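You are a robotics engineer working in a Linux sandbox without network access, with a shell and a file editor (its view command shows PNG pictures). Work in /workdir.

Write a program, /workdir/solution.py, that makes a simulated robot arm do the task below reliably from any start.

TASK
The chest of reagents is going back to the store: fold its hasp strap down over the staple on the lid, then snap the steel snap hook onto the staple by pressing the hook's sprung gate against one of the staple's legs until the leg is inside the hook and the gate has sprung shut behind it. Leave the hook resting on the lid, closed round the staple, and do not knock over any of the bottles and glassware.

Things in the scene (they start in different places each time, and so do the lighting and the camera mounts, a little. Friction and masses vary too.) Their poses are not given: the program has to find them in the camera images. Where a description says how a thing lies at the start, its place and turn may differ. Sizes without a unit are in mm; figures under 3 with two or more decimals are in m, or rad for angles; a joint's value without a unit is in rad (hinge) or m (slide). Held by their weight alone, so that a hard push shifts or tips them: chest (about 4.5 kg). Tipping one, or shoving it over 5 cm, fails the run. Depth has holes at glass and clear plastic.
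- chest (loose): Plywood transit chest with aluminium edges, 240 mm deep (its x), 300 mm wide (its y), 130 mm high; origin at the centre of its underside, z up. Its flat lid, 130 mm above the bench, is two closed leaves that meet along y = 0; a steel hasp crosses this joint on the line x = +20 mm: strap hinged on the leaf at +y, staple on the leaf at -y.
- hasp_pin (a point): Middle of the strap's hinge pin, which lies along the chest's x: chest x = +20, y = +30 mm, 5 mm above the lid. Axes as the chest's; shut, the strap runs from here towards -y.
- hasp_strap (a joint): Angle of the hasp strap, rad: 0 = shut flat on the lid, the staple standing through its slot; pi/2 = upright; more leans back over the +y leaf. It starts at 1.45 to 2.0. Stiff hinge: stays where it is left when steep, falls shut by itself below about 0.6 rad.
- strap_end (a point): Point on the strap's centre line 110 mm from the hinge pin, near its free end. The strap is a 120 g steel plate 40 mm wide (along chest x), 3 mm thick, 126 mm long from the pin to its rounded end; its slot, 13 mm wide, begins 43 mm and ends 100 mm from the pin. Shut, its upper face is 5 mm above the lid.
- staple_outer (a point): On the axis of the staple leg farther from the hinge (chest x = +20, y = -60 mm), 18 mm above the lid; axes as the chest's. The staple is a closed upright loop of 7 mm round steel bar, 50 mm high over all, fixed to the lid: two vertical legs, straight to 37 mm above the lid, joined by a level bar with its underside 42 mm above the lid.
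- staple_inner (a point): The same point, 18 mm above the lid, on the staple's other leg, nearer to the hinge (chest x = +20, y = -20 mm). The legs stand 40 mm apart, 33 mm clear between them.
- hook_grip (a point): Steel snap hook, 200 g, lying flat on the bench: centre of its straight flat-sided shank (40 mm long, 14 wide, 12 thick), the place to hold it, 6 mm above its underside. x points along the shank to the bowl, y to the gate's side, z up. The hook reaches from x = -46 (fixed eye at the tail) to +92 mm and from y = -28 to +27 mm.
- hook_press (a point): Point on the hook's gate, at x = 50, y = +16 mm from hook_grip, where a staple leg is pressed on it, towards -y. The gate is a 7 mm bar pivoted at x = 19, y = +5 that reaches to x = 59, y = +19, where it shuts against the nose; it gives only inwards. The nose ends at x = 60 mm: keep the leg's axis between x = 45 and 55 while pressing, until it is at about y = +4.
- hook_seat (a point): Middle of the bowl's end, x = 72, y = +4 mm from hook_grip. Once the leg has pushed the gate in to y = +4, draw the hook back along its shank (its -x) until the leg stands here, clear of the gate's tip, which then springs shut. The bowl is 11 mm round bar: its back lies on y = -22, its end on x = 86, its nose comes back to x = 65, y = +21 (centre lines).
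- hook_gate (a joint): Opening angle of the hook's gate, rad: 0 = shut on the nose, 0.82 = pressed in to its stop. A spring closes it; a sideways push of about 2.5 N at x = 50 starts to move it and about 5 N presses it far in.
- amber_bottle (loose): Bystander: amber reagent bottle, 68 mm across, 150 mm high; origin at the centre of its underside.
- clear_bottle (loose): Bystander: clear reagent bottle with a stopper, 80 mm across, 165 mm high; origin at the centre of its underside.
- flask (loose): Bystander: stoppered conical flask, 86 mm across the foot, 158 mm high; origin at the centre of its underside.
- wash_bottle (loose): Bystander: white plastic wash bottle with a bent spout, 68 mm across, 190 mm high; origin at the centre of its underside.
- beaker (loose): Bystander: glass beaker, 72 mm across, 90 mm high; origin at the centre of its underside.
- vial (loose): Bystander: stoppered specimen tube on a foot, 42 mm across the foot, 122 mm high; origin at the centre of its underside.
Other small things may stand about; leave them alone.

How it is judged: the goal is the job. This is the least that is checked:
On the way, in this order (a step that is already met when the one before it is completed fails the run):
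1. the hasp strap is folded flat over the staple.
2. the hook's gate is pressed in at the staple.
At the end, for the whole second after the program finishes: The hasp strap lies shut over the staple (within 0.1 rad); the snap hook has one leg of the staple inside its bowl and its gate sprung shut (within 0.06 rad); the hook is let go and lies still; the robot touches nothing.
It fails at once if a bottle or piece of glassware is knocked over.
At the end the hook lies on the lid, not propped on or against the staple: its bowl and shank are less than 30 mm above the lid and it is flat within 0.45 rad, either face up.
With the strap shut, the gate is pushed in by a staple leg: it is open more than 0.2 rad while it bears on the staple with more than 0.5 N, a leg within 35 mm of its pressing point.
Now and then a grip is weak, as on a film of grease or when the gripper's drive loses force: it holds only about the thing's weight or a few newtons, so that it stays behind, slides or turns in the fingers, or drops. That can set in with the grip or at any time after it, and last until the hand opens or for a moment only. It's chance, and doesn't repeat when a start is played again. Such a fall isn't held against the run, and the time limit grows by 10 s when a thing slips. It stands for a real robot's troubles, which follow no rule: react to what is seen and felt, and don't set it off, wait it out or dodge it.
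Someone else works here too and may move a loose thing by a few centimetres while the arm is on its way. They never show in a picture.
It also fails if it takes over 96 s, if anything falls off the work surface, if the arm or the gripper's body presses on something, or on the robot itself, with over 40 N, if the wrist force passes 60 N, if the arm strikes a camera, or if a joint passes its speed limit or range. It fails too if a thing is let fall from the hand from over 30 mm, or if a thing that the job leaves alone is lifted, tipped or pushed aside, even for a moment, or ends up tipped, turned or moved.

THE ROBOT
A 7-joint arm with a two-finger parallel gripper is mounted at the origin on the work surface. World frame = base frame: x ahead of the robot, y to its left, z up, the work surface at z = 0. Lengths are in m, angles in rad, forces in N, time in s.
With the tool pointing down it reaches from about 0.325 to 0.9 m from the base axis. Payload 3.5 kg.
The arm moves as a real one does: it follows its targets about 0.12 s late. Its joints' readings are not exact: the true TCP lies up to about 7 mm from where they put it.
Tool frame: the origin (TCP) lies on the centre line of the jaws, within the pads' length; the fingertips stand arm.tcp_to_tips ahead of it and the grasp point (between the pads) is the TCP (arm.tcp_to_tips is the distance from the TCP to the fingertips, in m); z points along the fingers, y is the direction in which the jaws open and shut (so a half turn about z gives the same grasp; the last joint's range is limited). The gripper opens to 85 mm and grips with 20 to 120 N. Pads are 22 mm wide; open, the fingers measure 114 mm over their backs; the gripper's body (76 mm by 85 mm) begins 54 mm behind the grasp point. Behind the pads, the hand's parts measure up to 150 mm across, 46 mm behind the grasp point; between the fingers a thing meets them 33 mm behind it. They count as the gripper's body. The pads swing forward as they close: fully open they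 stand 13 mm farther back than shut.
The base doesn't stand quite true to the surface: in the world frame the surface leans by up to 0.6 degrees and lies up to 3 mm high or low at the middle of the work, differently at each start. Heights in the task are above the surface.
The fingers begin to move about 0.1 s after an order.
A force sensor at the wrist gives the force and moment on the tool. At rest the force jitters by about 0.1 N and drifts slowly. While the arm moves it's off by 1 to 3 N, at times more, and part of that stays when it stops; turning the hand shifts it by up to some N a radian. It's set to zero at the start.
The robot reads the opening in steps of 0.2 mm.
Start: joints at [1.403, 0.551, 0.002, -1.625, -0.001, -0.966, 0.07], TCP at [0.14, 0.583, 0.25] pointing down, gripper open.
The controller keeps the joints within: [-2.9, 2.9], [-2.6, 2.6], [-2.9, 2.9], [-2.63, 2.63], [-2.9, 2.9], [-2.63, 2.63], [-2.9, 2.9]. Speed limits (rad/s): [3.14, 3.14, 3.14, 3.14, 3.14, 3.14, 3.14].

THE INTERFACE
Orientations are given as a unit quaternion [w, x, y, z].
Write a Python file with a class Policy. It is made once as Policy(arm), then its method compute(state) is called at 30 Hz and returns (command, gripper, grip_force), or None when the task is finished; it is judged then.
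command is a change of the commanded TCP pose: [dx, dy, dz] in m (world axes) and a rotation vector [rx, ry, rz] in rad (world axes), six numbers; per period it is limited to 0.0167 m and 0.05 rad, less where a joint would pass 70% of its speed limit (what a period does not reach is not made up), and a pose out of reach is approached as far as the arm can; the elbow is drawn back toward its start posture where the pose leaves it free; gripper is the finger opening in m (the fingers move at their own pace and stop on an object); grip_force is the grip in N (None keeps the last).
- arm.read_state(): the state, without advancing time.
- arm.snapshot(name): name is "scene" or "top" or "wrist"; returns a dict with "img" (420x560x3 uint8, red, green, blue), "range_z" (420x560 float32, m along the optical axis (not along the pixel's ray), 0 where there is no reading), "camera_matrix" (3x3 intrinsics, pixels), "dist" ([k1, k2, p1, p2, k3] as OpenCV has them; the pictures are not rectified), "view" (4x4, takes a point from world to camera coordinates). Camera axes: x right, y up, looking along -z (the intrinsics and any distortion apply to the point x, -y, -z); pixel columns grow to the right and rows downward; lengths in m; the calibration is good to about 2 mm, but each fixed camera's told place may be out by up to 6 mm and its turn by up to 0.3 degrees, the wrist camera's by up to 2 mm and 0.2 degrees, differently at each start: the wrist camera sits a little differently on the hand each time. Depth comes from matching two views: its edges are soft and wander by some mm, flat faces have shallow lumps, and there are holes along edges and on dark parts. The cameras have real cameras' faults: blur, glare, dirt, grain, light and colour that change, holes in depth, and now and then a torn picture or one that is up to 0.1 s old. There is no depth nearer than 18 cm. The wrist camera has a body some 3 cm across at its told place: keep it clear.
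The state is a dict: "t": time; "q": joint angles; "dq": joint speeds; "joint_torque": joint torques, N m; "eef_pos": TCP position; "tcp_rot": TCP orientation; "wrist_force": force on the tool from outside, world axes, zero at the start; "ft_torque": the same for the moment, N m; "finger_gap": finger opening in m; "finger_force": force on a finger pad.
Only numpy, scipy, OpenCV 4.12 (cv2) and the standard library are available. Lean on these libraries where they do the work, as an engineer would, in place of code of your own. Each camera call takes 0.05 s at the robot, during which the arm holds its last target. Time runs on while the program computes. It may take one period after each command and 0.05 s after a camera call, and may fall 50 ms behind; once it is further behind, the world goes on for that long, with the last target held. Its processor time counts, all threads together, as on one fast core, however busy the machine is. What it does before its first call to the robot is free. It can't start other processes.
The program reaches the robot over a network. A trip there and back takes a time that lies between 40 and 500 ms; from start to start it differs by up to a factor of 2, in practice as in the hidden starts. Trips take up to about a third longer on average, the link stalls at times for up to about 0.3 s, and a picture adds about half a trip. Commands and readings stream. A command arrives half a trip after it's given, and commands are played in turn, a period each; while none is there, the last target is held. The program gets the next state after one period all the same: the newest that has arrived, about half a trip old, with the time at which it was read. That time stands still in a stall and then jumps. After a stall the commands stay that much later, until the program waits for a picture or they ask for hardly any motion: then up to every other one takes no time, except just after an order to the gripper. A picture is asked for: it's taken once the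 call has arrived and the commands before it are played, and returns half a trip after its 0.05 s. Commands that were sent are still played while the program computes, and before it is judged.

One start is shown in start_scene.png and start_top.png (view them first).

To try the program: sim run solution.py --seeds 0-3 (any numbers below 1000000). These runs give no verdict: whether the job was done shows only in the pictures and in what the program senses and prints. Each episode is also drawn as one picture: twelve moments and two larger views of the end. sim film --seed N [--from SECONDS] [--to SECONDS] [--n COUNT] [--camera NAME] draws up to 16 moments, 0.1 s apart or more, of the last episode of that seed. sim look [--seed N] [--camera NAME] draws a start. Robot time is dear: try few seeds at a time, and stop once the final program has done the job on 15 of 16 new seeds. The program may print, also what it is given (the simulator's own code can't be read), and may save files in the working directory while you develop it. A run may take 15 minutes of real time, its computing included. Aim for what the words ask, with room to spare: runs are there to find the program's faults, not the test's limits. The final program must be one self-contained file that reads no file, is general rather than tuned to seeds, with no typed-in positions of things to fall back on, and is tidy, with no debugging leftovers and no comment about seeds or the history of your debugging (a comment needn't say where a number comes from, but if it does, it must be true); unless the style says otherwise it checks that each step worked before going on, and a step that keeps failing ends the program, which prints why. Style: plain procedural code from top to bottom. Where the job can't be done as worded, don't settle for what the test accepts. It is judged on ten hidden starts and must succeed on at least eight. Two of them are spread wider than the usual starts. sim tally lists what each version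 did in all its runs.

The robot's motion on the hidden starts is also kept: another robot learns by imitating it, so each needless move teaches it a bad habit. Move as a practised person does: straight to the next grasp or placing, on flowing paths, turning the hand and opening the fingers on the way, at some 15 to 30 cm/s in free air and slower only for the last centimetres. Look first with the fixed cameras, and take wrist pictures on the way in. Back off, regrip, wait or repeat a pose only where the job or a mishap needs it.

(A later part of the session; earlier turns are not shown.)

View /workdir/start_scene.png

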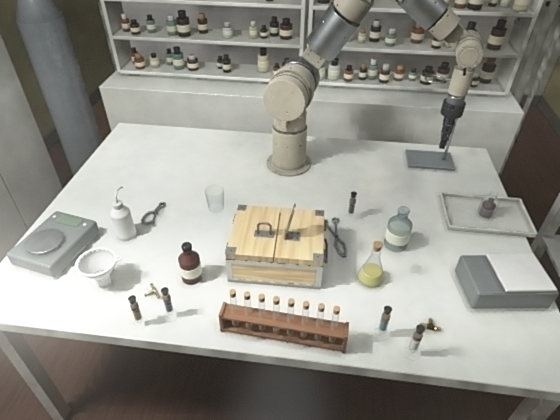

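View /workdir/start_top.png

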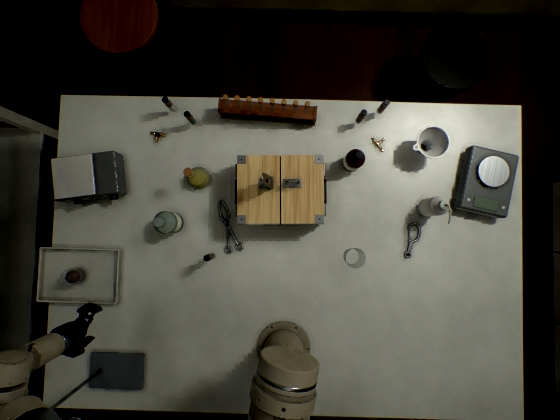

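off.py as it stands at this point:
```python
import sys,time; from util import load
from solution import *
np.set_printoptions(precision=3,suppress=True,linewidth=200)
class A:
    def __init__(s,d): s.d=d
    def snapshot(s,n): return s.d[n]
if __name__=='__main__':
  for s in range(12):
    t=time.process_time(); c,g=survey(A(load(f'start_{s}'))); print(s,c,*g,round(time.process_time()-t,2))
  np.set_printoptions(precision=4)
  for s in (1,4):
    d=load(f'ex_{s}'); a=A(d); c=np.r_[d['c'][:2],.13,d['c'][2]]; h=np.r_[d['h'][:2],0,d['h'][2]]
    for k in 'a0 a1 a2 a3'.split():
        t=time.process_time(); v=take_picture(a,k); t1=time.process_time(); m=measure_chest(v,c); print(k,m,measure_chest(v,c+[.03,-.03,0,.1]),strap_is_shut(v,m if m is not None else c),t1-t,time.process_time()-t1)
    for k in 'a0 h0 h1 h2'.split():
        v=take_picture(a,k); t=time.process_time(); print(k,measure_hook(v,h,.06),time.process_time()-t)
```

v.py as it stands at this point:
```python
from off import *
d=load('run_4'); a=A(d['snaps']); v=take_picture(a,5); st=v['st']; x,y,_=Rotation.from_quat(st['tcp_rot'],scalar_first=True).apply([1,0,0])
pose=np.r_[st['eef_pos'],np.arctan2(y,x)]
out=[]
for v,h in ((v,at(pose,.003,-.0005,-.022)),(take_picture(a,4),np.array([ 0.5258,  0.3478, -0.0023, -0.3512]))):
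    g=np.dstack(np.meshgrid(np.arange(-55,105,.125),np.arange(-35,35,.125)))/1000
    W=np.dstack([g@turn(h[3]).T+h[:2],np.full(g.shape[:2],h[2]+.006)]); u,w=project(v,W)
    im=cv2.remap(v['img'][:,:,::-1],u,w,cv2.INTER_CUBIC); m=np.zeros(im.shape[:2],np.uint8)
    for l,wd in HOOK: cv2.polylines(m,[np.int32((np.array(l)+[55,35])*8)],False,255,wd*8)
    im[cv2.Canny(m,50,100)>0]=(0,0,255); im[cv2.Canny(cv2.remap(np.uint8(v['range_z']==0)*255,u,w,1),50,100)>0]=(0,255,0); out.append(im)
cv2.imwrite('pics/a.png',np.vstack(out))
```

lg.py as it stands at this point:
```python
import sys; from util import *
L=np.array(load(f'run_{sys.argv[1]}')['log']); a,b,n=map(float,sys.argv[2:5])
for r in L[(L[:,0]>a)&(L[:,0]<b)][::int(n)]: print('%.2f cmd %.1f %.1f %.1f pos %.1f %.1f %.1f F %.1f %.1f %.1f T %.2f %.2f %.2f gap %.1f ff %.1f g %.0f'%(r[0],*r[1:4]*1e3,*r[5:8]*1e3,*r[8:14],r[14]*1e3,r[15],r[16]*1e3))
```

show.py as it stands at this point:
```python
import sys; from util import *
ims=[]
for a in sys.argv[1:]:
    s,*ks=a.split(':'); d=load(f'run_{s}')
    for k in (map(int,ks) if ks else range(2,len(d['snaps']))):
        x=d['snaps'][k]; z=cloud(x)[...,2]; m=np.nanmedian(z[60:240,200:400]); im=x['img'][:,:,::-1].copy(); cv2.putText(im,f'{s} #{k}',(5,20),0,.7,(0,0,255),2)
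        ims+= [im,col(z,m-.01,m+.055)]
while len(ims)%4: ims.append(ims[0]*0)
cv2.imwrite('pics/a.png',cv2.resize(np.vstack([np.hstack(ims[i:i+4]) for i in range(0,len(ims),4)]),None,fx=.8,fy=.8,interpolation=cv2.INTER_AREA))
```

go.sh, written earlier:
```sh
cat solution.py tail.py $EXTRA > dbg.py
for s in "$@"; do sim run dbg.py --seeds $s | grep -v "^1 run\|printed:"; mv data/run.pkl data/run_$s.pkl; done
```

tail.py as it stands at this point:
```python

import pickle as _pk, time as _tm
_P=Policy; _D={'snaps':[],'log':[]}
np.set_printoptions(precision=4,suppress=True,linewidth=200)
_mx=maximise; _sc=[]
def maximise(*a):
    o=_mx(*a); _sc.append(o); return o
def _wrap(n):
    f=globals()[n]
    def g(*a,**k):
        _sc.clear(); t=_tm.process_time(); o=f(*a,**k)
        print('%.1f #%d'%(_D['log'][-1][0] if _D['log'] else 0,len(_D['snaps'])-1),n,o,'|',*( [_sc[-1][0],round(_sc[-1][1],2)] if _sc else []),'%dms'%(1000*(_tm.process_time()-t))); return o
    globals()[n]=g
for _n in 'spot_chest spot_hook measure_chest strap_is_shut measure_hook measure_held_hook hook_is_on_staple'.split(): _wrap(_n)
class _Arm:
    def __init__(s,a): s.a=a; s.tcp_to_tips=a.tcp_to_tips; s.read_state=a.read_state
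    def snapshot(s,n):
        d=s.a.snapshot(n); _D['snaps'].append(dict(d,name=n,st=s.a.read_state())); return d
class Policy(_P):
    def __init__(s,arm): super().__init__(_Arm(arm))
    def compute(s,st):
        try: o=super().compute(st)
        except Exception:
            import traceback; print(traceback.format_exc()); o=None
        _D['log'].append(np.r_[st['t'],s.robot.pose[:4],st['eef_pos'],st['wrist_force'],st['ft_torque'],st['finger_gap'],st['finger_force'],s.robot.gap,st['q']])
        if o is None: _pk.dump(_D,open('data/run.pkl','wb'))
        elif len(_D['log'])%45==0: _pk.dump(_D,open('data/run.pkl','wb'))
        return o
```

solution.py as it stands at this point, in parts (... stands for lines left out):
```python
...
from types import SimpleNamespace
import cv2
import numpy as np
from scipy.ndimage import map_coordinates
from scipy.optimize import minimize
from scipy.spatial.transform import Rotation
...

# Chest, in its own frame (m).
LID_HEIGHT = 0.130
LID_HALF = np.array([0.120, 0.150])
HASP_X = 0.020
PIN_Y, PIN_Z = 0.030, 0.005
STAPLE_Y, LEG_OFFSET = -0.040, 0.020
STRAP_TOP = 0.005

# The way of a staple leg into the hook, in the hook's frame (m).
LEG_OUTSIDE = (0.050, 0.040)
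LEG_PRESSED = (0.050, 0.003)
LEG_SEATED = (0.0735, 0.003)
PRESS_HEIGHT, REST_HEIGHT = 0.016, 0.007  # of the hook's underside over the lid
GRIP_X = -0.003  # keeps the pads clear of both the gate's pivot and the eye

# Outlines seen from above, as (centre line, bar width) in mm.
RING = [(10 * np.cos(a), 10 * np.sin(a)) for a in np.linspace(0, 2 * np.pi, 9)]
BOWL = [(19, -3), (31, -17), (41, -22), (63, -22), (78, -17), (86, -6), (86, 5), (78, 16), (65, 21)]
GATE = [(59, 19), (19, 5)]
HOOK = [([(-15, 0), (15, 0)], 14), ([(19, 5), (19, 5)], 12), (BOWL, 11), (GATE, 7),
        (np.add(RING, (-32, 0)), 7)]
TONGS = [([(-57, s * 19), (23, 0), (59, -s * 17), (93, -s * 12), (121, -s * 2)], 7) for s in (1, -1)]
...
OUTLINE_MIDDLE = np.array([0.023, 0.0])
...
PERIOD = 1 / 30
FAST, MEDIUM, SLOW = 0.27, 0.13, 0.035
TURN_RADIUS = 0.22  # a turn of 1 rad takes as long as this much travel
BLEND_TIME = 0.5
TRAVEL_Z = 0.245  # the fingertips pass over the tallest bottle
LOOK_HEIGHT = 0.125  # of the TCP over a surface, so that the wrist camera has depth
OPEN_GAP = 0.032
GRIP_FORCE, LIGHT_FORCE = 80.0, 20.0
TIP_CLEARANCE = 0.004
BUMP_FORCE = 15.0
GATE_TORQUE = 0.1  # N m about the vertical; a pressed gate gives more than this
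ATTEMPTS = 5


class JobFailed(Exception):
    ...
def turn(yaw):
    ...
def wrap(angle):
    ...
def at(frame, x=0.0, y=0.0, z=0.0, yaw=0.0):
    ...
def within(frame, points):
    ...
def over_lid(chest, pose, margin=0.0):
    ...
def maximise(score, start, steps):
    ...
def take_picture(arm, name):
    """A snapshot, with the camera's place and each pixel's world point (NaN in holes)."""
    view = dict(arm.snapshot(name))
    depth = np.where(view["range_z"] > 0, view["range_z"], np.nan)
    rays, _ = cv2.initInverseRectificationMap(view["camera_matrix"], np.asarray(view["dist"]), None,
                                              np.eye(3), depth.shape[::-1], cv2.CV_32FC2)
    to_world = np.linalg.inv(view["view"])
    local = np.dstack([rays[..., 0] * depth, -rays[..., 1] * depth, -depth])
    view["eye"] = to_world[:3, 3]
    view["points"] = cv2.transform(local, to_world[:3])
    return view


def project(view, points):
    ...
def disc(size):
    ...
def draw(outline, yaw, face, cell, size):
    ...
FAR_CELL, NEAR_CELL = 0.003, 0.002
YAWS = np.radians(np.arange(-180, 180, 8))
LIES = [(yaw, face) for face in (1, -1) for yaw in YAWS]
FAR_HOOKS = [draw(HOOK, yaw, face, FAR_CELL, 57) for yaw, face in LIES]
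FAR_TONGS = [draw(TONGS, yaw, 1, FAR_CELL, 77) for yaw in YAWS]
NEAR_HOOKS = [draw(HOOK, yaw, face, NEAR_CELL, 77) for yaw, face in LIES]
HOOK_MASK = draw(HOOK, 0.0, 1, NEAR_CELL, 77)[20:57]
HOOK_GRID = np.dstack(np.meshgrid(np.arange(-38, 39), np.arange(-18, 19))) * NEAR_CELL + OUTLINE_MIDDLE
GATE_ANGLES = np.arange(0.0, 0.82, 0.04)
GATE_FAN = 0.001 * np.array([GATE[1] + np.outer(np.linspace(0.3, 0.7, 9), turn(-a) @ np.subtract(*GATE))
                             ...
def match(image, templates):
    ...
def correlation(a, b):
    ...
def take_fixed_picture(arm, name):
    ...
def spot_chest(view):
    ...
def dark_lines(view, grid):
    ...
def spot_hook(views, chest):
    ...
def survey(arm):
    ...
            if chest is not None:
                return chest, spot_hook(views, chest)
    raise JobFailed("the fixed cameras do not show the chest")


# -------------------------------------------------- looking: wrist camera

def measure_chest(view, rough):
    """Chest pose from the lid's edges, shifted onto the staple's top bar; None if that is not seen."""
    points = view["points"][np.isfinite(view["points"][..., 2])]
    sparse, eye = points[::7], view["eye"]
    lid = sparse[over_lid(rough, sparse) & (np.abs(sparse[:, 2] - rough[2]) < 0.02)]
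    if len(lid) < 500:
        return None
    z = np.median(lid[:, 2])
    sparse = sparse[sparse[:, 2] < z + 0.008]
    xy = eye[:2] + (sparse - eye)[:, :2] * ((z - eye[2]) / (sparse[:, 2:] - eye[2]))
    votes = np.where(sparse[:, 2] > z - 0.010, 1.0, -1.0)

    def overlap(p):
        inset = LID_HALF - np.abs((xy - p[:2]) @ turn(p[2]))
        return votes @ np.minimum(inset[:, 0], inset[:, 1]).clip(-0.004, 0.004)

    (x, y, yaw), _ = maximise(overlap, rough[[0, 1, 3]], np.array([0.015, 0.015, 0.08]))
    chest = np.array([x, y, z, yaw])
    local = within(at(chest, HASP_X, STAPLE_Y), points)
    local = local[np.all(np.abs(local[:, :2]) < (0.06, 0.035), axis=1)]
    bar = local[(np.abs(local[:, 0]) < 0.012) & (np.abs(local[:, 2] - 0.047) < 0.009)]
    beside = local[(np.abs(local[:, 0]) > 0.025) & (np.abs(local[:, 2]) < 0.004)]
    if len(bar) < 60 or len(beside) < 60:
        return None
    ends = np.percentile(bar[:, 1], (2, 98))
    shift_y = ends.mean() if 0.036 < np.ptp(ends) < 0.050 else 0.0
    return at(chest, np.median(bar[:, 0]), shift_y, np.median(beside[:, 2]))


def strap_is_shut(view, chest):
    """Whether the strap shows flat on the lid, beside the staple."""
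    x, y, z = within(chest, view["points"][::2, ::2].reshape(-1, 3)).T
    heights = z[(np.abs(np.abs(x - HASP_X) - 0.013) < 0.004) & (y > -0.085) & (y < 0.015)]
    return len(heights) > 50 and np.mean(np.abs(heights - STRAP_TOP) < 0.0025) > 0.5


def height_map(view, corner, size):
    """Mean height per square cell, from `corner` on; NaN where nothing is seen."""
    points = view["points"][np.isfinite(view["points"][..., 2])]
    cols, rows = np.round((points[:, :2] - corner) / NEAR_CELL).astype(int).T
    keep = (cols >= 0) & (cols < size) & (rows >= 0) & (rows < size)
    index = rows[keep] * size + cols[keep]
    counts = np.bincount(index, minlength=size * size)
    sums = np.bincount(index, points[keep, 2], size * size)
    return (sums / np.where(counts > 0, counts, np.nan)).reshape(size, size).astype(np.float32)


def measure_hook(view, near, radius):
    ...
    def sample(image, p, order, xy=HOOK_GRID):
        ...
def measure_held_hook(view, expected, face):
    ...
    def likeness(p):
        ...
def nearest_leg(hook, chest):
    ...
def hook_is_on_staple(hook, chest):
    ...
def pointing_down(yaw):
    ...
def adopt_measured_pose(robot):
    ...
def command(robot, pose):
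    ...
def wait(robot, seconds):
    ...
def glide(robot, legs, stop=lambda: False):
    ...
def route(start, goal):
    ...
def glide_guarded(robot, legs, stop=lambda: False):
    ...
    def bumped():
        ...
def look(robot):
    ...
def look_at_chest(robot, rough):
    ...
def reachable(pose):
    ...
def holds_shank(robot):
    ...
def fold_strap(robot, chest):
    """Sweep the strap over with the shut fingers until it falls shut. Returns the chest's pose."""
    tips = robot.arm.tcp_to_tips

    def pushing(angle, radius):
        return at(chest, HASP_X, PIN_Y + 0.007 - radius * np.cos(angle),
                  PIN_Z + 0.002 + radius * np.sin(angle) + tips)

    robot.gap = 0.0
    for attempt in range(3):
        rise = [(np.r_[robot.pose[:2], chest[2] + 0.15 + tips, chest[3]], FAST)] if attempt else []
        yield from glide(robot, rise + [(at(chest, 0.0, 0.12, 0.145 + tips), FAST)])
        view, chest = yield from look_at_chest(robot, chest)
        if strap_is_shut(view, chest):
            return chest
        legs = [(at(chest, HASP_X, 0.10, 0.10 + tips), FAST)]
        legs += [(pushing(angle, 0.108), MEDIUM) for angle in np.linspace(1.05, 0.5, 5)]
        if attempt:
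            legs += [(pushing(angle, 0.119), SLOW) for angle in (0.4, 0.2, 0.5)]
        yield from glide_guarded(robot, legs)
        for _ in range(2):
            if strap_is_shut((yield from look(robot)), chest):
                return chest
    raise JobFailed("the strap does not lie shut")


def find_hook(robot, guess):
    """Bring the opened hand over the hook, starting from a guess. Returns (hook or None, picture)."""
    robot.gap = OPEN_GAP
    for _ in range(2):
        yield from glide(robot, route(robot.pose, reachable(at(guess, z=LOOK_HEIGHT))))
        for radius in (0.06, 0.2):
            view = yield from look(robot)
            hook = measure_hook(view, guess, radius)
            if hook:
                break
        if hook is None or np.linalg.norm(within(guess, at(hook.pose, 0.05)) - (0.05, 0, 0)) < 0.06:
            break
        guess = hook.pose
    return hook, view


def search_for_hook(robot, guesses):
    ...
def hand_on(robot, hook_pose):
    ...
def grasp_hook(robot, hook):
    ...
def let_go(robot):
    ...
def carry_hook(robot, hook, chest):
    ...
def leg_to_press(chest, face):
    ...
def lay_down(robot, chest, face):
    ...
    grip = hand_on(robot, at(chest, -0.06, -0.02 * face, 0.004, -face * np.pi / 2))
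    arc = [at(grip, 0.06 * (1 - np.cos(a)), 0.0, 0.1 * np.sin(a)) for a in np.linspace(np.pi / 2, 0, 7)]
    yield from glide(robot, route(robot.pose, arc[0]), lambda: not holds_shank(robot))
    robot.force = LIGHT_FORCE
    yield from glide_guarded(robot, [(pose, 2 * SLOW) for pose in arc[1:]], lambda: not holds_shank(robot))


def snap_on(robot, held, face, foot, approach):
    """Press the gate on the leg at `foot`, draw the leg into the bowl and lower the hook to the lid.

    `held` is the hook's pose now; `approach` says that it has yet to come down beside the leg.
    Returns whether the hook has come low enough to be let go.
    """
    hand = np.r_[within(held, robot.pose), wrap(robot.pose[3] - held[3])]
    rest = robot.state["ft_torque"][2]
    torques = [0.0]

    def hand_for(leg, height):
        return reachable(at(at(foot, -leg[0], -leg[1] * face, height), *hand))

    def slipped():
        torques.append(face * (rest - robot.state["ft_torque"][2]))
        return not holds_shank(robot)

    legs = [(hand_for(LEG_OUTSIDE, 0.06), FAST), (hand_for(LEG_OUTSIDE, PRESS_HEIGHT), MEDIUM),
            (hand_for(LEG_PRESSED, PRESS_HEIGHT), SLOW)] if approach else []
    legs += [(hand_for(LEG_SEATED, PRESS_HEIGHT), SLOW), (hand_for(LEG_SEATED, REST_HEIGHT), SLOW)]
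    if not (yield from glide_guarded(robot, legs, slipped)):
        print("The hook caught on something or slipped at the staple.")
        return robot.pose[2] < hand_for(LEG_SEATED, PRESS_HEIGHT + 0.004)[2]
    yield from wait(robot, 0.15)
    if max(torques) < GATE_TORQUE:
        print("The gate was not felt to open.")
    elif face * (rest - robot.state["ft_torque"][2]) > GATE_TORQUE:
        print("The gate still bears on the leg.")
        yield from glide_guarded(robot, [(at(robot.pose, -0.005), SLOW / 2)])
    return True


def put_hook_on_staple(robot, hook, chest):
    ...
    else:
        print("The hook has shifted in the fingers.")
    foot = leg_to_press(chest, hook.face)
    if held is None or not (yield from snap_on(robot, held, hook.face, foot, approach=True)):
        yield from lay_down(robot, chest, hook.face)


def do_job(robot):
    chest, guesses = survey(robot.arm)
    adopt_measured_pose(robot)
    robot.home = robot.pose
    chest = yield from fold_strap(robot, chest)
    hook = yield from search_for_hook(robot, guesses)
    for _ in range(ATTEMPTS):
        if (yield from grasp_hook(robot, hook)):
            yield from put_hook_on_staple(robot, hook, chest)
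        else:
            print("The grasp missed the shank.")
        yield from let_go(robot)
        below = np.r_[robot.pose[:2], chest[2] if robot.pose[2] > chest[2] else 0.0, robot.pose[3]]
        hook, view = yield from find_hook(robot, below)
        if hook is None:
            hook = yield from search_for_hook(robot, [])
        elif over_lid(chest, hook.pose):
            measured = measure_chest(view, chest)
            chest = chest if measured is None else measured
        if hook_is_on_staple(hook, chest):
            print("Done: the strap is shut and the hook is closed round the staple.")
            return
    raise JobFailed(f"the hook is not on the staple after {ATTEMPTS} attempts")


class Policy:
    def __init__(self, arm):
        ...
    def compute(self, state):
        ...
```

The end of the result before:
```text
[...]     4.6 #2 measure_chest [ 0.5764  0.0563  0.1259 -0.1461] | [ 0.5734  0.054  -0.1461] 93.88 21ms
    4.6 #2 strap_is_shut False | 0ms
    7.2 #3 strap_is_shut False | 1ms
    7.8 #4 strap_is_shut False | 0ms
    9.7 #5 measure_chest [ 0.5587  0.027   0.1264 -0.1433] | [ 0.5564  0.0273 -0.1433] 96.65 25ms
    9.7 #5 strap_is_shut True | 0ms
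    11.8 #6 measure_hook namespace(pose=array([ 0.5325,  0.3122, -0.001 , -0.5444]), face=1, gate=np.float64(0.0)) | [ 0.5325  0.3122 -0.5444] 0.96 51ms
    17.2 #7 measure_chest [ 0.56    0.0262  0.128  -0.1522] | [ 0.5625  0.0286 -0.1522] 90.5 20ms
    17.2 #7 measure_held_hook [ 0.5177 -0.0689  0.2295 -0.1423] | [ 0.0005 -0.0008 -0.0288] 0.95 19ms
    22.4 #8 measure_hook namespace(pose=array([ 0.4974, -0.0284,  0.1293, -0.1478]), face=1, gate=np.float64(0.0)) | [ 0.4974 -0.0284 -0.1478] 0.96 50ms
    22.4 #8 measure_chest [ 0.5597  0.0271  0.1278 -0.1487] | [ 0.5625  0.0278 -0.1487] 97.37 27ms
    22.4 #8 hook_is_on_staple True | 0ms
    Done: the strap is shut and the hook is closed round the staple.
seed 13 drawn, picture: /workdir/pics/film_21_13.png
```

```bash
cd /workdir; cat > v.py <<'E'
from off import *
for s,t,c in ((8,15.9,[0.5877,0.1107,0.127,-0.082]),(20,5.4,[0.5468,-0.0255,0.1272,0.1861]),(38,4.8,[0.5507,0.0531,0.1283,0.3718]),(13,5.7,[0.5764,0.0563,0.1259,-0.1461])):
    L=np.array(load(f'run_{s}')['log']); print(s,[within(np.array(c),L[np.argmin(abs(L[:,0]-t-d)),5:8]) for d in (-.5,0,.5)])
for s in (0,8,11,20,38,13):
    L=np.array(load(f'run_{s}')['log']); i=np.argmax(L[:,15]>10); print(s,'Fz',L[i-6:i+14,10].round(0),'gap',L[i-6:i+14:3,14]*1e3)
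E
python3 v.py; python3 lg.py 8 15.5 18.4 3; python3 show.py 8:4:5:6 20:6 38:7 13:6
```

View /workdir/pics/a.png

```text
8 [array([-0.03 , -0.1  ,  0.118]), array([-0.033, -0.098,  0.043]), array([-0.032, -0.082,  0.037])]
20 [array([-0.001,  0.113,  0.174]), array([0.015, 0.098, 0.13 ]), array([0.02 , 0.038, 0.12 ])]
38 [array([0.006, 0.114, 0.171]), array([0.01 , 0.111, 0.162]), array([0.02 , 0.063, 0.119])]
13 [array([0.012, 0.119, 0.169]), array([0.017, 0.105, 0.137]), array([0.021, 0.041, 0.12 ])]
0 Fz [-0. -0. -0. -0. -0. -0. 10. -1.  7.  2.  6. -1.  6.  4.  2.  3.  2. -1. -3. -4.] gap [32.032 28.512 13.2   13.2   11.088 11.088 11.088]
8 Fz [ 1.  1.  0.  1.  1.  0. 11. -1.  7.  3.  3.  3.  3.  3.  5. -1.  6.  4.  6.  5.] gap [32.032 26.048 13.2   13.2   13.2   11.264 11.264]
11 Fz [ 0.  0.  0.  0.  0.  0. 11. -1. 11.  2. 32. -1. 19.  8.  9.  4. -2. -2. -3. -3.] gap [32.032 27.28  13.2   13.2   11.44  11.44  11.44 ]
20 Fz [ 0. -0. -0. -0. -0.  0.  9. -1.  4.  2.  1. -1. 13.  6.  4.  5.  4.  1. -1. -4.] gap [32.032 26.048 13.2   13.2   11.088 11.088 11.088]
38 Fz [-0.  0.  0.  0. -0. -0. -1.  6.  0.  1.  3.  3.  4.  4.  4.  5.  6.  6. -1.  9.] gap [32.032 26.048 13.2   13.2   13.2   13.2   11.088]
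13 Fz [ 0.  0. -0.  0. -0. -0. -1.  5.  6.  3.  5.  5.  4.  5.  5.  4.  4. -0. 15.  6.] gap [32.032 28.512 13.2   13.2   13.2   13.2   11.264]
15.54 cmd 546.5 14.0 178.6 pos 548.2 14.2 222.4 F -0.5 3.2 -0.7 T 0.01 0.08 -0.03 gap 11.3 ff 80.9 g 0
15.63 cmd 546.5 14.9 169.3 pos 547.0 14.6 205.0 F -0.0 3.0 -1.4 T 0.02 0.09 -0.02 gap 11.3 ff 80.9 g 0
15.73 cmd 546.7 17.2 164.8 pos 546.5 14.8 188.9 F -0.4 1.9 -2.5 T 0.02 0.08 -0.03 gap 11.3 ff 80.9 g 0
15.82 cmd 547.0 20.5 163.9 pos 546.5 15.0 177.3 F -1.1 1.5 -2.2 T 0.01 0.08 -0.01 gap 11.3 ff 80.9 g 0
15.93 cmd 547.3 24.0 163.9 pos 546.5 15.9 168.7 F -0.2 2.1 -2.7 T 0.01 0.08 -0.03 gap 11.3 ff 80.9 g 0
16.04 cmd 547.6 27.4 163.9 pos 547.1 18.7 164.6 F -1.0 1.9 -2.3 T 0.01 0.07 -0.03 gap 11.3 ff 80.9 g 0
16.13 cmd 547.9 30.9 163.9 pos 547.4 21.8 164.3 F -0.6 2.4 -2.2 T 0.02 0.06 -0.03 gap 11.3 ff 80.9 g 0
16.24 cmd 548.1 34.4 163.9 pos 547.7 25.7 164.5 F -0.6 2.1 -1.8 T 0.02 0.07 -0.03 gap 11.3 ff 80.9 g 0
16.33 cmd 548.4 37.9 163.9 pos 548.4 28.9 164.5 F -0.2 2.6 -1.9 T 0.02 0.07 -0.03 gap 11.3 ff 80.9 g 0
16.44 cmd 548.7 41.4 163.9 pos 548.7 32.6 164.3 F -0.7 2.6 -2.0 T 0.02 0.08 -0.03 gap 11.3 ff 80.9 g 0
16.53 cmd 549.0 44.9 163.9 pos 548.8 35.8 164.1 F -0.8 2.5 -2.2 T 0.02 0.07 -0.03 gap 11.3 ff 80.9 g 0
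16.62 cmd 548.8 48.0 163.9 pos 549.0 38.6 164.1 F -0.7 2.9 -2.0 T 0.03 0.07 -0.03 gap 11.3 ff 80.9 g 0
16.73 cmd 547.4 50.0 163.9 pos 549.3 42.5 164.1 F -0.2 1.1 -1.8 T -0.37 0.03 -0.17 gap 11.3 ff 80.9 g 0
16.84 cmd 544.7 51.0 163.9 pos 549.4 45.3 164.1 F -0.5 -0.2 -2.1 T -0.45 0.06 -0.17 gap 11.3 ff 80.9 g 0
16.93 cmd 541.3 51.3 163.9 pos 549.1 48.2 164.0 F -0.6 0.4 -1.6 T -0.46 0.07 -0.18 gap 11.3 ff 80.9 g 0
17.03 cmd 537.8 51.6 163.9 pos 548.1 50.7 163.8 F 0.6 0.2 -1.8 T -0.44 -0.18 -0.18 gap 11.3 ff 80.9 g 0
17.12 cmd 534.3 51.9 163.9 pos 546.7 52.1 163.9 F 4.1 2.7 -2.2 T -0.10 -0.79 -0.11 gap 11.3 ff 80.9 g 0
17.24 cmd 530.9 52.2 163.8 pos 542.7 54.0 164.3 F 2.8 5.8 -0.8 T 0.70 -0.67 0.16 gap 11.3 ff 80.9 g 0
17.33 cmd 528.1 52.4 163.1 pos 537.8 55.0 163.9 F 1.1 9.4 -1.8 T 1.39 -0.38 0.43 gap 11.3 ff 81.0 g 0
17.43 cmd 526.5 52.6 161.2 pos 535.3 55.6 164.1 F 3.8 9.3 -1.9 T 1.39 -0.73 0.46 gap 11.3 ff 81.1 g 0
17.54 cmd 526.1 52.6 158.4 pos 532.5 55.9 164.2 F 4.4 7.6 -2.1 T 1.06 -0.93 0.34 gap 11.3 ff 81.0 g 0
17.60 cmd 526.1 52.6 156.1 pos 531.1 55.4 164.0 F 3.9 6.4 -1.7 T 0.86 -0.96 0.27 gap 11.3 ff 81.0 g 0
17.60 cmd 526.1 52.6 155.0 pos 531.1 55.4 164.0 F 3.9 6.4 -1.7 T 0.86 -0.96 0.27 gap 11.3 ff 81.0 g 0
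17.83 cmd 526.1 52.6 154.9 pos 528.8 55.1 160.3 F 5.2 6.2 -1.5 T 0.73 -1.14 0.23 gap 11.3 ff 81.1 g 0
17.93 cmd 526.1 52.6 154.9 pos 528.8 55.1 159.3 F 4.4 5.3 -0.6 T 0.69 -1.02 0.20 gap 11.3 ff 81.1 g 0
18.02 cmd 526.1 52.6 154.9 pos 528.8 55.1 157.6 F 4.7 6.1 -0.9 T 0.72 -1.09 0.22 gap 11.3 ff 81.1 g 32
18.13 cmd 526.1 52.6 154.9 pos 528.8 55.1 156.5 F 4.8 6.0 -1.1 T 0.73 -1.10 0.23 gap 11.3 ff 81.1 g 32
18.23 cmd 526.1 52.6 154.9 pos 528.8 55.1 156.3 F 5.0 6.0 -1.1 T 0.72 -1.12 0.23 gap 11.3 ff 81.1 g 32
18.33 cmd 526.1 52.6 154.9 pos 526.4 54.1 155.9 F -0.8 2.4 -0.7 T -0.01 0.01 -0.03 gap 19.5 ff 0.0 g 32
```

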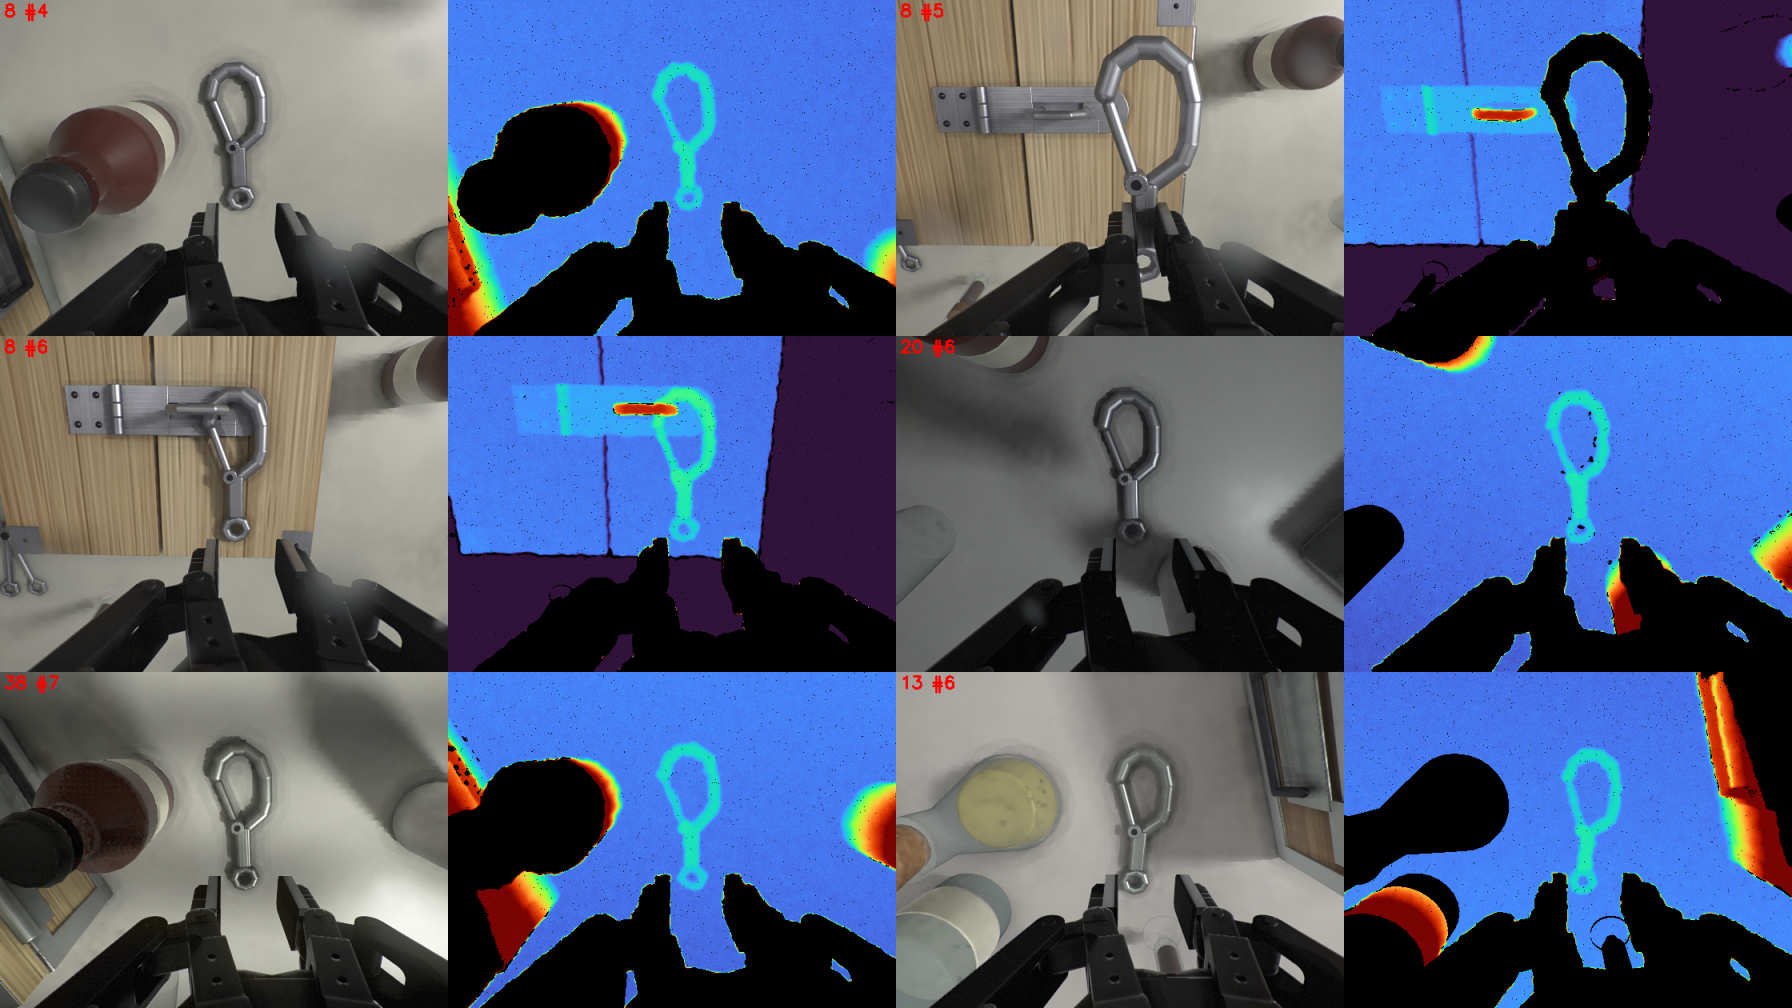

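```bash
cd /workdir; cat > ed.py <<'E'
s=open('solution.py').read()
def rep(a,b):
    global s
    assert s.count(a)==1,a
    s=s.replace(a,b)
def between(a,b,new):
    global s
    i=s.index(a); j=s.index(b,i); s=s[:i]+new+s[j:]
def save(): open('solution.py','w').write(s)
E
python3 - <<'E'
from ed import *
rep("= 80.0, 20.0","= 60.0, 20.0")
between("def measure_chest","def strap_is_shut",'''def measure_lid(view, rough):
    """Chest pose from the edges of its lid; `rough` itself if the lid is not in the picture."""
    points, eye = view["cloud"][::7], view["eye"]
    lid = points[over_lid(rough, points) & (np.abs(points[:, 2] - rough[2]) < 0.02)]
    if len(lid) < 500:
        return rough
    z = np.median(lid[:, 2])
    points = points[points[:, 2] < z + 0.008]
    xy = eye[:2] + (points - eye)[:, :2] * ((z - eye[2]) / (points[:, 2:] - eye[2]))
    votes = np.where(points[:, 2] > z - 0.010, 1.0, -1.0)

    def overlap(p):
        inset = LID_HALF - 0.0025 - np.abs((xy - p[:2]) @ turn(p[2]))  # the lid shows a little small
        return votes @ np.minimum(inset[:, 0], inset[:, 1]).clip(-0.004, 0.004)

    (x, y, yaw), _ = maximise(overlap, rough[[0, 1, 3]], np.array([0.015, 0.015, 0.08]))
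    return np.array([x, y, z, yaw])


def measure_chest(view, rough):
    """Chest pose from its lid, refined on the staple's top bar; None if that is not seen."""
    chest = measure_lid(view, rough)
    local = within(at(chest, HASP_X, STAPLE_Y), view["cloud"])
    local = local[np.all(np.abs(local[:, :2]) < (0.06, 0.035), axis=1)]
    bar = local[(np.abs(local[:, 0]) < 0.012) & (np.abs(local[:, 2] - 0.047) < 0.009)]
    beside = local[(np.abs(local[:, 0]) > 0.025) & (np.abs(local[:, 2]) < 0.004)]
    if len(bar) < 60 or len(beside) < 60:
        return None
    ends = np.percentile(bar[:, 1], (2, 98))
    shift_y = ends.mean() if 0.036 < np.ptp(ends) < 0.050 else 0.0
    return at(chest, np.median(bar[:, 0]), shift_y, np.median(beside[:, 2]))


def lid_texture(view, usable, chest):
    """Fine detail of the lid round the staple, in 1 mm cells along the chest's axes."""
    xy = 0.001 * np.dstack(np.meshgrid(np.arange(-120, 121), np.arange(-150, 151))) + (HASP_X, STAPLE_Y)
    grid = chest[:3] + np.dstack([xy @ turn(chest[3]).T, np.full(xy.shape[:2], STRAP_TOP / 2)])
    cols, rows = project(view, grid)
    image = np.log(cv2.GaussianBlur(view["img"].astype(np.float32), (0, 0), 1) + 10)
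    red, green, blue = cv2.split(cv2.remap(image, cols, rows, cv2.INTER_LINEAR))
    image = np.dstack([green, 3 * (red - blue)])
    detail = (cv2.GaussianBlur(image, (0, 0), 1) - cv2.GaussianBlur(image, (0, 0), 3)).clip(-0.25, 0.25)
    return detail * cv2.erode(cv2.remap(usable.astype(np.uint8), cols, rows, cv2.INTER_NEAREST), disc(11))[..., None]


def track_chest(high, low, chest):
    """Chest pose in a picture too low for depth, by the lid's shift since the `high` one; or None."""
    heights = cv2.medianBlur(np.nan_to_num(high["points"][..., 2], nan=1.0).astype(np.float32), 5)
    before = lid_texture(high, heights < chest[2] + 0.012, chest)
    after = lid_texture(low, heights < 1.0, chest)
    before[:35] = before[:, 225:] = 0  # beyond the lid's edges
    reach, found = 50, []
    after = np.pad(after, ((reach, reach), (reach, reach), (0, 0)))
    for yaw in np.linspace(-0.06, 0.06, 5):
        turned = cv2.warpAffine(before, cv2.getRotationMatrix2D((120, 150), -np.degrees(yaw), 1), (241, 301))
        _, score, _, cell = cv2.minMaxLoc(cv2.matchTemplate(after, turned, cv2.TM_CCORR))
        found.append((score, cell, yaw))
    score, cell, yaw = max(found)
    score /= np.linalg.norm(before) * np.linalg.norm(after) + 1e-9
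    print("track", score, cell, yaw)
    return at(chest, *0.001 * np.subtract(cell, reach), 0.0, yaw) if score > 0.2 else None


def strap_tip(view, chest):
    """Chest y and z of the raised strap's end; those of an upright strap if it is not seen."""
    x, y, z = within(at(chest, HASP_X, PIN_Y, PIN_Z), view["cloud"]).T
    strap = (np.abs(x) < 0.02) & (z > 0.015) & (y > -0.03) & (np.abs(np.hypot(y, z) - 0.09) < 0.04)
    angle = np.median(np.arctan2(z, -y)[strap]) if strap.sum() > 30 else np.pi / 2
    return PIN_Y - STRAP_LENGTH * np.cos(angle), PIN_Z + STRAP_LENGTH * np.sin(angle)


''')
rep("STRAP_TOP = 0.005","STRAP_LENGTH, STRAP_TOP = 0.126, 0.005")
rep('''to_world[:3])
''','''to_world[:3])
    view["cloud"] = view["points"][view["range_z"] > 0]
''')
rep('''    points = view["points"][np.isfinite(view["points"][..., 2])]
''','''    points = view["cloud"]
''')
between("    robot.gap = 0.0\n    for attempt","def find_hook",'''    robot.gap = 0.0
    for attempt in range(3):
        rise = [(np.r_[robot.pose[:2], chest[2] + 0.15 + tips, chest[3]], FAST)] if attempt else []
        yield from glide(robot, rise + [(at(chest, 0.0, 0.13, 0.145 + tips), FAST)])
        view = yield from look(robot)
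        chest = measure_lid(view, chest)
        if strap_is_shut(view, chest):
            return chest
        y, z = strap_tip(view, chest)
        legs = [(at(chest, HASP_X, max(y + 0.045, 0.10), min(z - 0.02, 0.10) + tips), FAST)]
        legs += [(pushing(angle, 0.108), MEDIUM) for angle in np.linspace(1.05, 0.52, 5)]
        if attempt:
            legs += [(pushing(angle, 0.119), SLOW) for angle in (0.4, 0.2)]
        yield from glide_guarded(robot, legs + [(at(pushing(0.52, 0.108), y=-0.028), MEDIUM)])
        for _ in range(2):
            view = yield from look(robot)
            chest = measure_lid(view, chest)
            if strap_is_shut(view, chest):
                return chest
    raise JobFailed("the strap does not lie shut")


''')
between("def snap_on","def do_job",'''def hand_at_leg(hand, face, foot, leg, height):
    """Hand pose that puts the leg at `foot` at `leg` in the hook; `hand` is its pose on the hook."""
    return reachable(at(at(foot, -leg[0], -leg[1] * face, height), *hand))


def line_up(robot, face, chest):
    """Lower the held hook beside the leg. Returns the hand's pose on the hook and the leg's foot, or None."""
    for _ in range(2):
        high, chest = yield from look_at_chest(robot, chest)
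        held = measure_held_hook(high, at(robot.pose, *-hand_on(robot, np.zeros(4))), face)
        if held is not None:
            break
    else:
        print("The hook has shifted in the fingers.")
        return None
    hand = np.r_[within(held, robot.pose), 0.0]
    beside = hand_at_leg(hand, face, leg_to_press(chest, face), LEG_OUTSIDE, PRESS_HEIGHT)
    if not (yield from glide_guarded(robot, [(at(beside, z=0.045), FAST), (beside, MEDIUM)])):
        print("The hook bumped on the way down.")
        return None
    for _ in range(2):
        moved = track_chest(high, (yield from look(robot)), chest)
        if moved is not None:
            chest = moved
            break
    return hand, leg_to_press(chest, face)


def snap_on(robot, face, hand, foot, way):
    """Move the hook so that the leg follows `way` into the bowl, then lower it to the lid."""
    rest = robot.state["ft_torque"][2]
    torques = [0.0]

    def gate_torque():
        return face * (rest - robot.state["ft_torque"][2])

    def slipped():
        torques.append(gate_torque())
        return not holds_shank(robot)

    poses = [hand_at_leg(hand, face, foot, leg, PRESS_HEIGHT) for leg in way]
    poses.append(at(poses[-1], z=REST_HEIGHT - PRESS_HEIGHT))
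    if not (yield from glide_guarded(robot, [(pose, SLOW) for pose in poses], slipped)):
        print("The hook caught or slipped at the staple.")
        yield from glide_guarded(robot, [(at(robot.pose, z=poses[-1][2] - robot.pose[2]), SLOW)])
        return
    yield from wait(robot, 0.15)
    if max(torques) < GATE_TORQUE:
        print("The gate was not felt to open.")
    elif gate_torque() > GATE_TORQUE:
        print("The gate still bears on the leg.")
        yield from glide_guarded(robot, [(at(robot.pose, -0.005), SLOW / 2)])


def put_hook_on_staple(robot, hook, chest):
    """Take the grasped hook to the staple and snap it on; if that goes wrong, lay it down."""
    foot, depth = nearest_leg(hook, chest)
    if hook.gate > 0.15 and depth > -0.003:
        print("The leg is stuck in the hook's mouth.")
        foot[3] = hook.pose[3]
        yield from snap_on(robot, hook.face, hand_on(robot, np.zeros(4)), foot, [LEG_SEATED])
    elif not (yield from carry_hook(robot, hook, chest)):
        print("The hook slipped out of the fingers.")
    elif lined_up := (yield from line_up(robot, hook.face, chest)):
        yield from snap_on(robot, hook.face, *lined_up, [LEG_AT_GATE, LEG_PRESSED, LEG_SEATED])
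    else:
        yield from lay_down(robot, chest, hook.face)


''')
rep("LEG_PRESSED = ","LEG_AT_GATE = (0.050, 0.032)\nLEG_PRESSED = ")
save()
E
sed -i "s/'spot_chest spot_hook measure_chest/'strap_tip measure_lid measure_chest/; s/ hook_is_on_staple'/'/" tail.py; bash go.sh 8 38 100 101 102 103
```

```text
seed 8: ran (22.55 s, 1.3 s of it while the program computed)
  peaks (forces smoothed over 0.04 s; joint_speed as a share of its limit): {'wrist_N': 7.42, 'joint_speed': 0.18}; upsets: ['chest was moved 16 mm at 15.9 s']
    4.3 #2 measure_lid [ 0.5848  0.1135  0.1257 -0.0808] | [ 0.5848  0.1135 -0.0808] 93.34 17ms
    4.3 #2 strap_is_shut False | 0ms
    4.3 #2 strap_tip (np.float64(0.02418932195078384), np.float64(0.13086594464194182)) | 8ms
    7.2 #3 measure_lid [ 0.5868  0.1107  0.1271 -0.082 ] | [ 0.5868  0.1107 -0.082 ] 101.11 16ms
    7.2 #3 strap_is_shut True | 0ms
    9.8 #4 measure_hook namespace(pose=array([ 0.5932, -0.2568, -0.0026, -0.1386]), face=1, gate=np.float64(0.0)) | [ 0.5932 -0.2568 -0.1386] 0.96 69ms
    14.6 #5 measure_lid [ 0.587   0.1102  0.1274 -0.0808] | [ 0.587   0.1102 -0.0808] 92.54 15ms
    14.6 #5 measure_chest [ 0.5878  0.1097  0.1271 -0.0808] | [ 0.587   0.1102 -0.0808] 92.54 23ms
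    14.6 #5 measure_held_hook [ 0.5506  0.0126  0.2313 -0.0842] | [ 0.      0.0002 -0.0529] 0.98 26ms
    track 0.42628998 (58, 63) 0.0
    20.5 #7 measure_hook namespace(pose=array([ 0.5381,  0.0643,  0.1285, -0.0839]), face=1, gate=np.float64(0.0)) | [ 0.5381  0.0643 -0.0839] 0.95 62ms
    20.5 #7 measure_lid [ 0.5954  0.1242  0.1272 -0.0847] | [ 0.5954  0.1242 -0.0847] 99.6 19ms
    20.5 #7 measure_chest [ 0.5961  0.1238  0.1267 -0.0847] | [ 0.5954  0.1242 -0.0847] 99.6 27ms
    Done: the strap is shut and the hook is closed round the staple.
seed 8 drawn, picture: /workdir/pics/film_22_8.png
seed 38: ran (21.87 s, 1.29 s of it while the program computed)
  peaks (forces smoothed over 0.04 s; joint_speed as a share of its limit): {'wrist_N': 8.48, 'joint_speed': 0.18}; upsets: ['chest was moved 34 mm at 4.8 s']
    4.0 #2 measure_lid [0.5512 0.0502 0.1282 0.3658] | [0.5512 0.0502 0.3658] 98.08 18ms
    4.0 #2 strap_is_shut False | 0ms
    4.0 #2 strap_tip (np.float64(0.059129460799577614), np.float64(0.1275866000569633)) | 4ms
    6.7 #3 measure_lid [0.5587 0.0154 0.1296 0.361 ] | [0.5587 0.0154 0.361 ] 99.32 18ms
    6.7 #3 strap_is_shut True | 0ms
    9.3 #4 measure_hook namespace(pose=array([ 0.5467, -0.2996,  0.0018, -0.0084]), face=1, gate=np.float64(0.0)) | [ 0.5467 -0.2996 -0.0084] 0.97 58ms
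    14.1 #5 measure_lid [0.5609 0.0162 0.1303 0.3635] | [0.5609 0.0162 0.3635] 92.87 11ms
    14.1 #5 measure_chest [0.5599 0.0157 0.1304 0.3635] | [0.5609 0.0162 0.3635] 92.87 19ms
    14.1 #5 measure_held_hook [ 0.5675 -0.0889  0.2326  0.3602] | [-0.0005 -0.0004 -0.0311] 0.98 24ms
    track 0.49722853 (49, 49) 0.0
    20.0 #7 measure_hook namespace(pose=array([ 0.5317, -0.0636,  0.1308,  0.3619]), face=1, gate=np.float64(0.0)) | [ 0.5317 -0.0636  0.3619] 0.96 56ms
    20.0 #7 measure_lid [0.5603 0.0161 0.1301 0.3631] | [0.5603 0.0161 0.3631] 97.01 15ms
    20.0 #7 measure_chest [0.5584 0.0163 0.1303 0.3631] | [0.5603 0.0161 0.3631] 97.01 23ms
    Done: the strap is shut and the hook is closed round the staple.
seed 38 drawn, picture: /workdir/pics/film_23_38.png
seed 100: ran (22.49 s, 1.29 s of it while the program computed)
  peaks (forces smoothed over 0.04 s; joint_speed as a share of its limit): {'wrist_N': 9.48, 'joint_speed': 0.37}
    4.7 #2 measure_lid [ 0.4745 -0.023   0.1282 -0.6711] | [ 0.4745 -0.023  -0.6711] 97.69 15ms
    4.7 #2 strap_is_shut False | 3ms
    4.7 #2 strap_tip (np.float64(0.053127469156096244), np.float64(0.12885927567378155)) | 7ms
    7.5 #3 measure_lid [ 0.4751 -0.0257  0.1289 -0.6761] | [ 0.4751 -0.0257 -0.6761] 101.29 17ms
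    7.5 #3 strap_is_shut True | 0ms
    10.2 #4 measure_hook namespace(pose=array([ 0.4831, -0.2559, -0.0004,  0.4482]), face=1, gate=np.float64(0.0)) | [ 0.4831 -0.2559  0.4482] 0.96 61ms
    15.0 #5 measure_lid [ 0.4789 -0.0218  0.1292 -0.6432] | [ 0.4789 -0.0218 -0.6432] 92.41 11ms
    15.0 #5 measure_chest [ 0.4789 -0.023   0.1291 -0.6432] | [ 0.4789 -0.0218 -0.6432] 92.41 19ms
    15.0 #5 measure_held_hook [ 0.3917 -0.0865  0.234  -0.6772] | [ 0.0003  0.0003 -0.0581] 0.98 27ms
    track 0.5509995 (50, 49) 0.0
    20.7 #7 measure_hook namespace(pose=array([ 0.3971, -0.0419,  0.1306, -0.6449]), face=1, gate=np.float64(0.0)) | [ 0.3971 -0.0419 -0.6449] 0.97 65ms
    20.7 #7 measure_lid [ 0.4791 -0.0219  0.1293 -0.6362] | [ 0.4791 -0.0219 -0.6362] 98.93 19ms
    20.7 #7 measure_chest [ 0.4783 -0.0213  0.129  -0.6362] | [ 0.4791 -0.0219 -0.6362] 98.93 27ms
    Done: the strap is shut and the hook is closed round the staple.
seed 100 drawn, picture: /workdir/pics/film_24_100.png
seed 101: ran (22.77 s, 1.12 s of it while the program computed)
  peaks (forces smoothed over 0.04 s; joint_speed as a share of its limit): {'wrist_N': 6.59, 'joint_speed': 0.22}
    4.2 #2 measure_lid [ 0.5531 -0.0425  0.1255  0.1504] | [ 0.5531 -0.0425  0.1504] 95.49 15ms
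    4.2 #2 strap_is_shut False | 4ms
    4.2 #2 strap_tip (np.float64(0.013809292247872022), np.float64(0.1299554359861354)) | 7ms
    7.0 #3 measure_lid [ 0.5551 -0.0447  0.1274  0.1474] | [ 0.5551 -0.0447  0.1474] 101.69 17ms
    7.0 #3 strap_is_shut True | 0ms
    10.1 #4 measure_hook namespace(pose=array([ 0.5338,  0.2677, -0.0044, -0.1465]), face=1, gate=np.float64(0.0)) | [ 0.5338  0.2677 -0.1465] 0.95 69ms
    15.4 #5 measure_lid [ 0.5568 -0.0451  0.1273  0.1443] | [ 0.5568 -0.0451  0.1443] 93.96 16ms
    15.4 #5 measure_chest [ 0.5556 -0.0452  0.1273  0.1443] | [ 0.5568 -0.0451  0.1443] 93.96 24ms
    15.4 #5 measure_held_hook [ 0.5428 -0.1471  0.2319  0.1487] | [ 0.0003 -0.     -0.0501] 0.98 26ms
    track 0.4751866 (49, 49) 0.0
    21.1 #7 measure_hook namespace(pose=array([ 0.511 , -0.1166,  0.1276,  0.1439]), face=1, gate=np.float64(0.0)) | [ 0.511  -0.1166  0.1439] 0.94 64ms
    21.1 #7 measure_lid [ 0.5554 -0.0445  0.1271  0.1421] | [ 0.5554 -0.0445  0.1421] 98.01 15ms
    21.1 #7 measure_chest [ 0.5547 -0.0443  0.1273  0.1421] | [ 0.5554 -0.0445  0.1421] 98.01 23ms
    Done: the strap is shut and the hook is closed round the staple.
seed 101 drawn, picture: /workdir/pics/film_25_101.png
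seed 102: ran (23.49 s, 1.31 s of it while the program computed)
  peaks (forces smoothed over 0.04 s; joint_speed as a share of its limit): {'wrist_N': 7.27, 'joint_speed': 0.21}; upsets: ['chest was moved 26 mm at 5.6 s']
    4.3 #2 measure_lid [ 0.4818 -0.0277  0.1238  0.052 ] | [ 0.4818 -0.0277  0.052 ] 97.35 15ms
    4.3 #2 strap_is_shut False | 0ms
    4.3 #2 strap_tip (np.float64(0.04901134963283598), np.float64(0.12955749108398926)) | 7ms
    7.1 #3 measure_lid [ 0.4597 -0.0205  0.1248  0.0452] | [ 0.4597 -0.0205  0.0452] 96.08 19ms
    7.1 #3 strap_is_shut True | 0ms
    10.4 #4 measure_hook namespace(pose=array([ 0.4656,  0.3022, -0.0032,  0.0763]), face=1, gate=np.float64(0.0)) | [0.4656 0.3022 0.0763] 0.96 62ms
    15.8 #5 measure_lid [ 0.4606 -0.0213  0.125   0.0486] | [ 0.4606 -0.0213  0.0486] 88.82 15ms
    15.8 #5 measure_chest [ 0.4594 -0.0223  0.1245  0.0486] | [ 0.4606 -0.0213  0.0486] 88.82 19ms
    15.8 #5 measure_held_hook [ 0.4369 -0.1208  0.2281  0.0454] | [ 0.0003  0.0003 -0.0326] 0.98 19ms
    track 0.46521372 (49, 49) 0.0
    21.7 #7 measure_hook namespace(pose=array([ 0.4081, -0.0888,  0.1252,  0.0427]), face=1, gate=np.float64(0.0)) | [ 0.4081 -0.0888  0.0427] 0.95 63ms
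    21.7 #7 measure_lid [ 0.4596 -0.0203  0.1251  0.0489] | [ 0.4596 -0.0203  0.0489] 93.96 18ms
    21.7 #7 measure_chest [ 0.4587 -0.0214  0.1246  0.0489] | [ 0.4596 -0.0203  0.0489] 93.96 26ms
    Done: the strap is shut and the hook is closed round the staple.
seed 102 drawn, picture: /workdir/pics/film_26_102.png
seed 103: ran (26.68 s, 1.43 s of it while the program computed)
  peaks (forces smoothed over 0.04 s; joint_speed as a share of its limit): {'wrist_N': 6.85, 'joint_speed': 0.17}; upsets: ['chest was moved 18 mm at 5.4 s']
    4.1 #2 measure_lid [0.5955 0.0683 0.1247 0.4178] | [0.5955 0.0683 0.4178] 96.76 17ms
    4.1 #2 strap_is_shut False | 0ms
    4.1 #2 strap_tip (np.float64(0.07548806748004491), np.float64(0.12250249238603785)) | 11ms
    7.1 #3 measure_lid [0.5983 0.0489 0.1262 0.4097] | [0.5983 0.0489 0.4097] 101.0 23ms
    7.1 #3 strap_is_shut True | 0ms
    10.0 #4 measure_hook namespace(pose=array([ 0.5419, -0.2747, -0.0043,  0.1769]), face=1, gate=np.float64(0.0)) | [ 0.5419 -0.2747  0.1769] 0.96 70ms
    The hook slipped out of the fingers.
    14.1 #5 measure_hook namespace(pose=array([ 0.5415, -0.2741, -0.0044,  0.1762]), face=1, gate=np.float64(0.0)) | [ 0.5415 -0.2741  0.1762] 0.96 61ms
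    18.8 #6 measure_lid [0.6001 0.0486 0.1265 0.4128] | [0.6001 0.0486 0.4128] 93.3 17ms
    18.8 #6 measure_chest [0.5995 0.0483 0.1263 0.4128] | [0.6001 0.0486 0.4128] 93.3 25ms
    18.8 #6 measure_held_hook [ 0.6129 -0.055   0.2293  0.4089] | [-0.0003 -0.0003 -0.0218] 0.98 23ms
    track 0.5330216 (49, 49) 0.0
    24.9 #8 measure_hook namespace(pose=array([ 0.575 , -0.0331,  0.1262,  0.4133]), face=1, gate=np.float64(0.0)) | [ 0.575  -0.0331  0.4133] 0.94 67ms
    24.9 #8 measure_lid [0.5992 0.0495 0.1262 0.4125] | [0.5992 0.0495 0.4125] 100.05 15ms
    24.9 #8 measure_chest [0.598  0.0492 0.1261 0.4125] | [0.5992 0.0495 0.4125] 100.05 23ms
    Done: the strap is shut and the hook is closed round the staple.
seed 103 drawn, picture: /workdir/pics/film_27_103.png
```

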